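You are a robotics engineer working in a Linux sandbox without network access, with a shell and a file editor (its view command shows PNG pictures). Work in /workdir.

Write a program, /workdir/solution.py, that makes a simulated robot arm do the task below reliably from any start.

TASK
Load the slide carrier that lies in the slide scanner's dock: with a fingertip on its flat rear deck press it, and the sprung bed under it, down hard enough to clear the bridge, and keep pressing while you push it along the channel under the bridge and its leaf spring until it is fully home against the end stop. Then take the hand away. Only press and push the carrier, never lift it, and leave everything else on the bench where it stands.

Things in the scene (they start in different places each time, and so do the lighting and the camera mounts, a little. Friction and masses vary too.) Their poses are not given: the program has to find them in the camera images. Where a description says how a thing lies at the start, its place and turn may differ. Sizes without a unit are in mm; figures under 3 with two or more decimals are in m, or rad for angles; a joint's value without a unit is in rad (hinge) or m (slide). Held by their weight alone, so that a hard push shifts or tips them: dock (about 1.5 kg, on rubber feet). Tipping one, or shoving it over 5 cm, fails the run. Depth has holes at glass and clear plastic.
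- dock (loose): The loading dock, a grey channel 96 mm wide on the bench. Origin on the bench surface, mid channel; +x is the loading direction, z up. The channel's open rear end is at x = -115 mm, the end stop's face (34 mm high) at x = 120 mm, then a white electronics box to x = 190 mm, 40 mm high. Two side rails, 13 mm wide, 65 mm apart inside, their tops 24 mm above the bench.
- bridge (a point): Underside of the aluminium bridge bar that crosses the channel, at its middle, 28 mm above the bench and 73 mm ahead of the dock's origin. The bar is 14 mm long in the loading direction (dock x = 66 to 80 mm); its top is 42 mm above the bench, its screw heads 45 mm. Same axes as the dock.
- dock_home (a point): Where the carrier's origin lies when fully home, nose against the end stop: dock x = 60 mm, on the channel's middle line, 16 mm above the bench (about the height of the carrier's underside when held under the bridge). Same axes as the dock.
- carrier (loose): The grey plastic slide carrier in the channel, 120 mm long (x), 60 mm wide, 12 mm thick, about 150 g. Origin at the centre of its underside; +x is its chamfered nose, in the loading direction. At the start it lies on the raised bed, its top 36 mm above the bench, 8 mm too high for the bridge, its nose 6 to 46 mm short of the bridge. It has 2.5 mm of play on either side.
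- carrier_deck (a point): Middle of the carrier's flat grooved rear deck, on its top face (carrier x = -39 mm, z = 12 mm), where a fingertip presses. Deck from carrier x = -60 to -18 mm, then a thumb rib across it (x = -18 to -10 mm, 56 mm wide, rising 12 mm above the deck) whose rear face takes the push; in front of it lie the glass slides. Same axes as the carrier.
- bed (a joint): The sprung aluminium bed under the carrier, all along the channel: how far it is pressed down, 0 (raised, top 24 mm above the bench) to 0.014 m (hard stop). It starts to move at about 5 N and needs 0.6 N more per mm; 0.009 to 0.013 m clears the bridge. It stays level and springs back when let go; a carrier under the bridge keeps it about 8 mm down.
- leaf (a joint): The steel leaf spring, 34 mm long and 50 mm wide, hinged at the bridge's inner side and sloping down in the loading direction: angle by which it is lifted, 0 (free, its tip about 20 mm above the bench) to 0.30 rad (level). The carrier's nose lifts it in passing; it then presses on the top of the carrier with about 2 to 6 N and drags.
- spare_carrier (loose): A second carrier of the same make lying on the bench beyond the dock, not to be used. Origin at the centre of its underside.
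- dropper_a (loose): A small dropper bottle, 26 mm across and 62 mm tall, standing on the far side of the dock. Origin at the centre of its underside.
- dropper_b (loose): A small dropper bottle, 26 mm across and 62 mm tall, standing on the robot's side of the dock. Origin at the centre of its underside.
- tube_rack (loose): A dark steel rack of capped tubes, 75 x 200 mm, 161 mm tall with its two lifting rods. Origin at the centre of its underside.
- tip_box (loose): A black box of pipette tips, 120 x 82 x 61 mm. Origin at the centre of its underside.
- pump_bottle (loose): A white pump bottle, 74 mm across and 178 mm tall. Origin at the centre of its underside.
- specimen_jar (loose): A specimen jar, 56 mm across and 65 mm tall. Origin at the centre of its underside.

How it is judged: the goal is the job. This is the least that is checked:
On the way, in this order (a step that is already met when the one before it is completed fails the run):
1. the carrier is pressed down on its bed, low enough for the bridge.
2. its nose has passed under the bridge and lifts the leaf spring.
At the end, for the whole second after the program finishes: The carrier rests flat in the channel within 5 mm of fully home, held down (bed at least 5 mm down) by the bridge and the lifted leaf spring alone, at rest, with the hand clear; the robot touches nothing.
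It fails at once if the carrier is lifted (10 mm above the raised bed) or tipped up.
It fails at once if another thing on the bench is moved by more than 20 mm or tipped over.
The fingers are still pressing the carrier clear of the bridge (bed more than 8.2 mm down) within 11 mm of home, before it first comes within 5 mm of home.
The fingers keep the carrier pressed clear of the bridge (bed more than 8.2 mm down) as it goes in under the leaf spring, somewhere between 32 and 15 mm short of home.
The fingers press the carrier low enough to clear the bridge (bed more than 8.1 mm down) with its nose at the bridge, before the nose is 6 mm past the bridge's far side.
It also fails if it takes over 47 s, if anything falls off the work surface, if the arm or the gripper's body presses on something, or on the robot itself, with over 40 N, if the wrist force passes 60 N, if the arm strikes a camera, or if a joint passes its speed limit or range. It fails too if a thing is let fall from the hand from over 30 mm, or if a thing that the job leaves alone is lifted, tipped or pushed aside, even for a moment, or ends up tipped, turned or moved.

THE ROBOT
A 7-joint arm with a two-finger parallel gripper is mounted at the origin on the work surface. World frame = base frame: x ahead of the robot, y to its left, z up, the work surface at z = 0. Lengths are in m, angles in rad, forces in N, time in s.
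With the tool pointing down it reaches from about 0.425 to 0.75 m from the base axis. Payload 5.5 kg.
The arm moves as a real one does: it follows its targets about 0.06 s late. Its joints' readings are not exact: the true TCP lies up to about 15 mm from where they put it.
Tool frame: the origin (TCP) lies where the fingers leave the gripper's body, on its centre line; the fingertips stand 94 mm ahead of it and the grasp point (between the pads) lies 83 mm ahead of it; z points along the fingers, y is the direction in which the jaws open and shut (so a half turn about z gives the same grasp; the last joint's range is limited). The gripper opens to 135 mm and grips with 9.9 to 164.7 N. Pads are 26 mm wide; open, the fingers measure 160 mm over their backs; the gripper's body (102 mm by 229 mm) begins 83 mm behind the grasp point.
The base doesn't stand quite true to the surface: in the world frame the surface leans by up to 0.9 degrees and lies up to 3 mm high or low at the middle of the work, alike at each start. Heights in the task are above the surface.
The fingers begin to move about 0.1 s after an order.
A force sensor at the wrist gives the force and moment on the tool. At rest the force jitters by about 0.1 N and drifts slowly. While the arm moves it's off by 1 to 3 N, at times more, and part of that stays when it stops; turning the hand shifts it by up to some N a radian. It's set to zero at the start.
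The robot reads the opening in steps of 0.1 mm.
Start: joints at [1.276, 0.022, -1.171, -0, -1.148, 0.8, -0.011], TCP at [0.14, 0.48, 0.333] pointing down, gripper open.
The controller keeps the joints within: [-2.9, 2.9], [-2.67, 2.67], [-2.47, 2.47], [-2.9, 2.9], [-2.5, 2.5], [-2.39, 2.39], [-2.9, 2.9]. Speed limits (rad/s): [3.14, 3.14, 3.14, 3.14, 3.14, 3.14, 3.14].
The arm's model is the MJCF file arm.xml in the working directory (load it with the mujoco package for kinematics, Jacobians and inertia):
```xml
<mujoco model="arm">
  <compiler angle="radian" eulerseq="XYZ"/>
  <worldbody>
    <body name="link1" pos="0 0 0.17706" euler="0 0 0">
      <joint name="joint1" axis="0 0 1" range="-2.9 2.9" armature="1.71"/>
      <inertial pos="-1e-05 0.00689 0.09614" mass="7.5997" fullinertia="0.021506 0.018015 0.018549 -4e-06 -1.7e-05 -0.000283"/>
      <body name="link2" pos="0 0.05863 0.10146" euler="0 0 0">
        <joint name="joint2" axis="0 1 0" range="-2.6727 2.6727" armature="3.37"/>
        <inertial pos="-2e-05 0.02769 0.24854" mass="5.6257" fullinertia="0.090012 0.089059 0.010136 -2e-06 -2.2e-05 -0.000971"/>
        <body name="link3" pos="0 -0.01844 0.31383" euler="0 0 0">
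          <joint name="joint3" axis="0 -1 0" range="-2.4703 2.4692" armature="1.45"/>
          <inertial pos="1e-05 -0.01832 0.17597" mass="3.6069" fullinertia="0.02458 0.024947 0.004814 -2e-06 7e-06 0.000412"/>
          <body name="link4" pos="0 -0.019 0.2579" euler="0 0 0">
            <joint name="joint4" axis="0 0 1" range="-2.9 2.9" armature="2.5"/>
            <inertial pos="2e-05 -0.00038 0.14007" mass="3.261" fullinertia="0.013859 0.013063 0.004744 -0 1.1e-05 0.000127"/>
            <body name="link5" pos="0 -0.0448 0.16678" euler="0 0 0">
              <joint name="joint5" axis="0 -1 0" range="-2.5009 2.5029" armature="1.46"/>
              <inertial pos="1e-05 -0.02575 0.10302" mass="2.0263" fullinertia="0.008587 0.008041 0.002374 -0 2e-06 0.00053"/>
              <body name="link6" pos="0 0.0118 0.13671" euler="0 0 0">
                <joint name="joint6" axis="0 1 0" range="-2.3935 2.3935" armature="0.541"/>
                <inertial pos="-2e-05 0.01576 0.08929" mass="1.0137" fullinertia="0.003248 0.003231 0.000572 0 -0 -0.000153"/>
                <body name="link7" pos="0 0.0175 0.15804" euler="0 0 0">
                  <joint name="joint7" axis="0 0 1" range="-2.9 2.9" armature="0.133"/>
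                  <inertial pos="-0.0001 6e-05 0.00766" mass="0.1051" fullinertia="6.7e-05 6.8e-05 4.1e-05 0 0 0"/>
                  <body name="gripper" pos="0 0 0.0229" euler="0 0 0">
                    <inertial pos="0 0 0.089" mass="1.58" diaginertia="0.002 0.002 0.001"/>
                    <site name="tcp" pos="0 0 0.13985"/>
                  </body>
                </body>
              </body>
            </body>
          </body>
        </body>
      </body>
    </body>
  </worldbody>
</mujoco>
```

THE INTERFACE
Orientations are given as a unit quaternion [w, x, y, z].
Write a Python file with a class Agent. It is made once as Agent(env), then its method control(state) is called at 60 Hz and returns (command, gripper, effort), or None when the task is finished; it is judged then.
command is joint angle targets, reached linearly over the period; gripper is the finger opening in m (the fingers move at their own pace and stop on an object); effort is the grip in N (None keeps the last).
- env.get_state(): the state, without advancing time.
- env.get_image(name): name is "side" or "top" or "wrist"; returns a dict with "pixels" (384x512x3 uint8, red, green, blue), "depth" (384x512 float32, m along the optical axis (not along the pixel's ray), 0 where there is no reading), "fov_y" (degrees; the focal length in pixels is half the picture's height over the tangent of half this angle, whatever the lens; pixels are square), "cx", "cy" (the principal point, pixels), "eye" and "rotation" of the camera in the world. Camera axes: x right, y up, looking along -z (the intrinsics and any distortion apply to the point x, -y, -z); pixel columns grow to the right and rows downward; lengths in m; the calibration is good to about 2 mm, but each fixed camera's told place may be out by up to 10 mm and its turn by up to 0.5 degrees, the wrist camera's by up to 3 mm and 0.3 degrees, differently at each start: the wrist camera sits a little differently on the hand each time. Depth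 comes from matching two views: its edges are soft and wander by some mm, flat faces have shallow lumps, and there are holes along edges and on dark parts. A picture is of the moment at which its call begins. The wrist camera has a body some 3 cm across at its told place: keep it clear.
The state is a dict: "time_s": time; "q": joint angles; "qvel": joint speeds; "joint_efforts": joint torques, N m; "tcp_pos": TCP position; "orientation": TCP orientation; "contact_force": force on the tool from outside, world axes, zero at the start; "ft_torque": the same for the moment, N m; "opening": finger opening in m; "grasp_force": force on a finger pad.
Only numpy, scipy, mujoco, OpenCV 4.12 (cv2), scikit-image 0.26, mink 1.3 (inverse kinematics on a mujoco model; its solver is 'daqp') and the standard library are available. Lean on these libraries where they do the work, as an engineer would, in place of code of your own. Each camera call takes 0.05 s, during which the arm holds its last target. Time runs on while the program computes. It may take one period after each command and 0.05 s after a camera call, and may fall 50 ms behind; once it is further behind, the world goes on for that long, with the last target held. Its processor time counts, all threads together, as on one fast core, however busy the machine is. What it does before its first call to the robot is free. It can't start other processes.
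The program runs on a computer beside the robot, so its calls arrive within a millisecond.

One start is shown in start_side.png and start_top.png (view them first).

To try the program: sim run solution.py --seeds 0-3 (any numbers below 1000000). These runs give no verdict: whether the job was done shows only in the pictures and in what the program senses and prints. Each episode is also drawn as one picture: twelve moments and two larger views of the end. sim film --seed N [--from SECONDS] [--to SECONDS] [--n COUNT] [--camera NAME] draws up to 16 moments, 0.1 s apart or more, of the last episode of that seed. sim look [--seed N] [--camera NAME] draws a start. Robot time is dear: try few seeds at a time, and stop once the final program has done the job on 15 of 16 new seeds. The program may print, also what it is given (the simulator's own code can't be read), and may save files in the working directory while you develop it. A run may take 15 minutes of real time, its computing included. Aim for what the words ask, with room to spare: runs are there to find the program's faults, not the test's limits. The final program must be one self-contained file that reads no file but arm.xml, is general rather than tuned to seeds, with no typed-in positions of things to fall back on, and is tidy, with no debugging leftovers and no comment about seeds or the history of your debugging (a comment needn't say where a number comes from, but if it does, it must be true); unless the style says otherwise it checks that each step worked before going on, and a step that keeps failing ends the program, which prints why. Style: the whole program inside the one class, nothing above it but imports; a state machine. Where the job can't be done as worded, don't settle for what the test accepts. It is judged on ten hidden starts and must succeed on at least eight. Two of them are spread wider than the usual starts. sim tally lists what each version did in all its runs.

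```bash
cd /workdir; ls -la; cat arm.xml | head -5; sim --help; nproc; python -V
```

View /workdir/start_side.png

View /workdir/start_top.png

```text
total 504
drwxr-xr-x  3 agent agent   4096 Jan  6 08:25 .
drwxr-xr-x 23 root  root    4096 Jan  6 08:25 ..
-rw-r--r--  1 agent agent   2418 Jan  1  1970 arm.xml
drwxr-xr-x  2 agent agent   4096 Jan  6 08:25 pics
-rw-r--r--  1 agent agent 269420 Jan  1  1970 start_side.png
-rw-r--r--  1 agent agent 226747 Jan  1  1970 start_top.png
<mujoco model="arm">
  <compiler angle="radian" eulerseq="XYZ"/>
  <worldbody>
    <body name="link1" pos="0 0 0.17706" euler="0 0 0">
      <joint name="joint1" axis="0 0 1" range="-2.9 2.9" armature="1.71"/>
usage: sim [-h] {run,look,film,tally} ...

positional arguments:
  {run,look,film,tally}

options:
  -h, --help            show this help message and exit
4
Python 3.13.15
```

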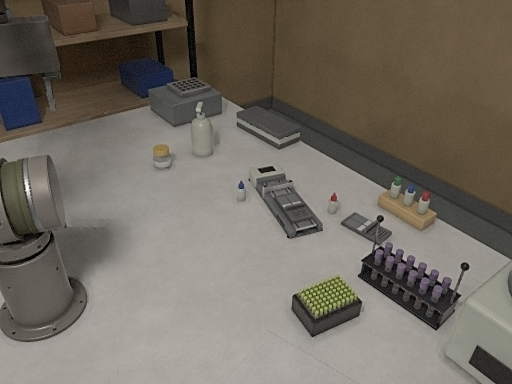

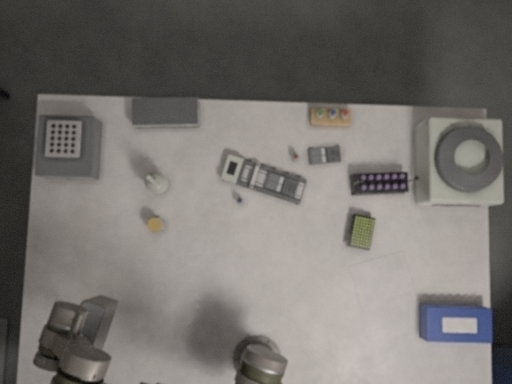

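```bash
cd /workdir; sim run --help; sim look --help; sim film --help; sim tally; ls pics; for s in 1 2 3 4 5 6; do sim look --seed $s --camera top; done; sim look --seed 1 --camera wrist
```

```text
usage: sim run [-h] [--seeds SEEDS] [--film] program

positional arguments:
  program

options:
  -h, --help     show this help message and exit
  --seeds SEEDS
  --film
usage: sim look [-h] [--seed SEED] [--camera CAMERA]

options:
  -h, --help       show this help message and exit
  --seed SEED
  --camera CAMERA
usage: sim film [-h] [--seed SEED] [--from START] [--to STOP] [--n N]
                [--camera CAMERA]

options:
  -h, --help       show this help message and exit
  --seed SEED
  --from START
  --to STOP
  --n N
  --camera CAMERA
no runs yet
picture: /workdir/pics/look_1.png
picture: /workdir/pics/look_2.png
picture: /workdir/pics/look_3.png
picture: /workdir/pics/look_4.png
picture: /workdir/pics/look_5.png
picture: /workdir/pics/look_6.png
picture: /workdir/pics/look_7.png
```

```bash
cd /workdir; python -c "
import cv2,numpy as np
im=[cv2.imread(f'pics/look_{i}.png') for i in range(1,8)]
print([i.shape for i in im])
cv2.imwrite('m.png',np.vstack([np.hstack(im[:3]),np.hstack(im[3:6])]))"
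```

View /workdir/m.png

View /workdir/pics/look_7.png

```text
[(384, 512, 3), (384, 512, 3), (384, 512, 3), (384, 512, 3), (384, 512, 3), (384, 512, 3), (384, 512, 3)]
```

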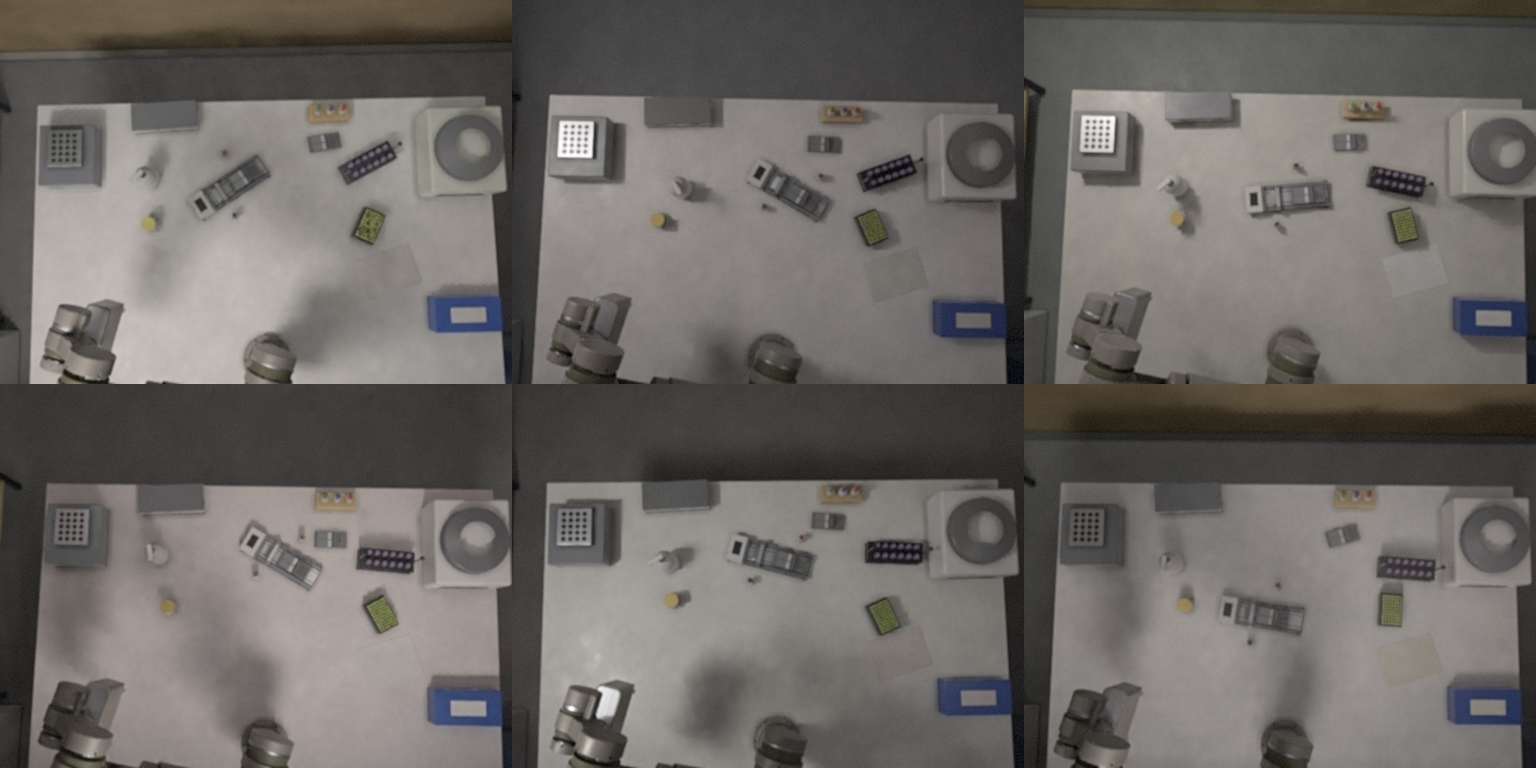

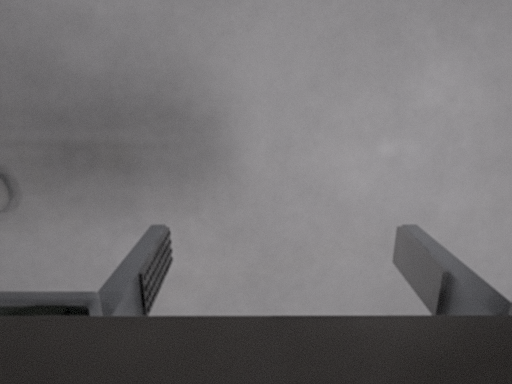

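```bash
cd /workdir; mkdir -p d; cat > probe.py <<'E'
import pickle,time,os,numpy as np
class Agent:
    def __init__(s,env): s.env=env
    def control(s,st):
        d={n:s.env.get_image(n) for n in('top','side','wrist')}; d['st']=st
        pickle.dump(d,open(f'/workdir/d/p{len(os.listdir("/workdir/d"))}.pkl','wb'))
        print(st)
        for n in('top','side','wrist'): print(n,{k:v for k,v in d[n].items() if k not in('pixels','depth')})
E
sim run probe.py --seeds 1-2; ls d
```

```text
seed 1: ran (1.45 s)
  peaks (forces smoothed over 0.04 s; joint_speed as a share of its limit): {'wrist_N': 0.04, 'joint_speed': 0.0}
  printed:
    {'time_s': 0.0, 'q': array([ 1.27559952e+00,  2.29956887e-02, -1.17156458e+00,  4.84927155e-05,
           -1.14812906e+00,  8.00210271e-01, -1.14133241e-02]), 'qvel': array([-0.00267927, -0.00016698,  0.00311023,  0.00265081,  0.00243985,
            0.00263986,  0.00137086]), 'joint_efforts': array([ 4.27160896e-01, -4.10734046e+01,  4.72895649e+01, -2.08166399e+00,
            5.50200971e+00,  8.81753957e-02,  1.41480977e-02]), 'tcp_pos': array([0.13992429, 0.47978291, 0.33215929]), 'orientation': array([-5.40535839e-04, -6.00011262e-01,  7.99991286e-01, -3.67904659e-04]), 'contact_force': array([0., 0., 0.]), 'ft_torque': array([ 0.00227447, -0.00520389,  0.00153962]), 'grasp_force': 0.0, 'opening': 0.13515}
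    top {'fov_y': 42.8394941506405, 'cx': 260.4176500067456, 'cy': 192.21816691517617, 'eye': array([0.38533491, 0.01836428, 1.80081561]), 'rotation': array([-0.69876081, -0.0423341 ,  0.03753661,  0.71311441])}
    side {'fov_y': 47.829003385339924, 'cx': 258.3771382514591, 'cy': 190.7166686788763, 'eye': array([-0.04627277, -0.73352837,  0.6965477 ]), 'rotation': array([ 0.82370488,  0.44540272, -0.15960111, -0.31249669])}
    wrist {'fov_y': 57.60073082053056, 'cx': 254.26855041983939, 'cy': 187.86842161162963, 'eye': array([0.13094549, 0.38407806, 0.43318165]), 'rotation': array([ 0.13938164, -0.02123934, -0.14915071,  0.97871125])}
seed 2: ran (1.45 s)
  peaks (forces smoothed over 0.04 s; joint_speed as a share of its limit): {'wrist_N': 0.04, 'joint_speed': 0.0}
  printed:
    {'time_s': 0.0, 'q': array([ 1.27564247e+00,  2.29967810e-02, -1.17154405e+00,  7.72811498e-05,
           -1.14816378e+00,  8.00235873e-01, -1.13920571e-02]), 'qvel': array([ 0.0020353 ,  0.00110646,  0.00157691, -0.00243715,  0.00204585,
            0.00101132,  0.00038426]), 'joint_efforts': array([ 4.24740446e-01, -4.10879796e+01,  4.72658327e+01, -2.10073924e+00,
            5.49221518e+00,  8.31544649e-02, -2.77881913e-03]), 'tcp_pos': array([0.13988706, 0.4797761 , 0.33216506]), 'orientation': array([-5.64925574e-04, -6.00024167e-01,  7.99981590e-01, -3.69204331e-04]), 'contact_force': array([0., 0., 0.]), 'ft_torque': array([ 0.00057282,  0.00298843, -0.00162761]), 'grasp_force': 0.0, 'opening': 0.13515}
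    top {'fov_y': 42.8394941506405, 'cx': 260.4176500067456, 'cy': 192.21816691517617, 'eye': array([0.40016542, 0.03339925, 1.81076444]), 'rotation': array([ 0.71111468,  0.03461917, -0.04535703, -0.70075685])}
    side {'fov_y': 47.829003385339924, 'cx': 258.3771382514591, 'cy': 190.7166686788763, 'eye': array([-0.04913276, -0.72714982,  0.71898734]), 'rotation': array([ 0.828094  ,  0.43620126, -0.17253242, -0.30695498])}
    wrist {'fov_y': 57.60073082053056, 'cx': 254.26855041983939, 'cy': 187.86842161162963, 'eye': array([0.13093929, 0.38407367, 0.43317732]), 'rotation': array([ 0.13938164, -0.02123934, -0.14915071,  0.97871125])}
2 run
p0.pkl
p1.pkl
```

```bash
cd /workdir; cat > ut.py <<'E'
import pickle,numpy as np,cv2
from scipy.spatial.transform import Rotation as Ro
def R(q): return Ro.from_quat(q,scalar_first=True).as_matrix()
def cloud(im):
    d=im['depth'];h,w=d.shape;f=h/2/np.tan(np.radians(im['fov_y'])/2)
    v,u=np.mgrid[:h,:w]
    P=np.stack([(u-im['cx'])/f*d,-(v-im['cy'])/f*d,-d],-1)
    return P@R(im['rotation']).T+im['eye'],d>0
def col(z,ok,lo,hi):
    c=cv2.applyColorMap((np.clip((z-lo)/(hi-lo),0,1)*255).astype(np.uint8),cv2.COLORMAP_TURBO);c[~ok]=0;return c
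E
python -c "
from ut import *
d=pickle.load(open('d/p0.pkl','rb'))
o=[]
for n in('top','side','wrist'):
    P,ok=cloud(d[n]);o.append(np.vstack([d[n]['pixels'][...,::-1],col(P[...,2],ok,-.02,.08 if n!='wrist' else .35)]))
cv2.imwrite('m.png',np.hstack(o))
st=d['st'];Rt=R(st['orientation']);print(Rt);print(Rt.T@(d['wrist']['eye']-st['tcp_pos']));print(Rt.T@R(d['wrist']['rotation']))
print(d['wrist']['depth'][220:260:3,150:176:2])
"
```

View /workdir/m.png

```text
[[-2.79972387e-01 -9.60007960e-01 -4.23354046e-04]
 [-9.60007165e-01  2.79972701e-01 -1.23729622e-03]
 [ 1.30634180e-03  6.00141399e-05 -9.99999145e-01]]
[ 0.09452313 -0.01816896 -0.10090006]
[[ 8.41703426e-04  9.54215639e-01  2.99118381e-01]
 [ 9.99999644e-01 -8.20436882e-04 -1.96676051e-04]
 [ 5.77363880e-05  2.99118440e-01 -9.54215990e-01]]
[[0.46290642 0.46144754 0.46273476 0.46190476 0.46244484 0.46334404
  0.46224016 0.46342692 0.4622168  0.46301833 0.462631   0.4623852
  0.461893  ]
 [0.44164252 0.40581796 0.         0.         0.         0.
  0.         0.43077213 0.46128935 0.46360898 0.46271512 0.46415648
  0.4639492 ]
 [0.27670056 0.22240908 0.21256314 0.20867757 0.20690264 0.20542708
  0.20836173 0.23688877 0.338394   0.         0.4470775  0.46537274
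  0.46553972]
 [0.20674314 0.20437095 0.20384632 0.         0.203394   0.
  0.20274921 0.20436221 0.21050249 0.24365874 0.         0.45985037
  0.46718097]
 [0.19924942 0.19963224 0.1997213  0.19857228 0.19824968 0.1994665
  0.20070699 0.20168206 0.20423578 0.22670038 0.         0.45239928
  0.46719405]
 [0.19500282 0.19570379 0.19561458 0.19481352 0.19533351 0.19754055
  0.19746538 0.20083718 0.20308502 0.23846932 0.         0.46644774
  0.4683478 ]
 [0.19132149 0.19105962 0.19207938 0.19131404 0.19272086 0.19434656
  0.19463739 0.19918463 0.20370121 0.23120913 0.         0.45184803
  0.46844232]
 [0.18687305 0.18769419 0.18861577 0.1898597  0.19012873 0.1913575
  0.1931913  0.19735794 0.200806   0.20654748 0.22482724 0.32722673
  0.45826933]
 [0.18495204 0.18447143 0.18435761 0.18622673 0.1851126  0.18857314
  0.19133866 0.19278915 0.19967665 0.20424037 0.20998989 0.
  0.43283156]
 [0.18179804 0.1805463  0.18242317 0.18452406 0.18425368 0.18604453
  0.19000824 0.19439432 0.19992778 0.20114979 0.20973755 0.
  0.        ]
 [0.17768677 0.17761756 0.17834109 0.18037665 0.1825061  0.18542898
  0.19060715 0.19386704 0.1983572  0.20420791 0.2088153  0.2393202
  0.        ]
 [0.17552783 0.17518921 0.1773683  0.17835525 0.18064392 0.18589537
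  0.18967256 0.19364987 0.19963448 0.20479271 0.22301115 0.
  0.45334512]
 [0.172207   0.17394745 0.17568909 0.17744549 0.18065283 0.1856422
  0.18941636 0.19392876 0.1996326  0.20344812 0.21265523 0.
  0.        ]
 [0.16892974 0.1719411  0.17340387 0.1758799  0.1816965  0.1847417
  0.18761265 0.19331726 0.19811217 0.20308496 0.2067608  0.2238805
  0.        ]]
```

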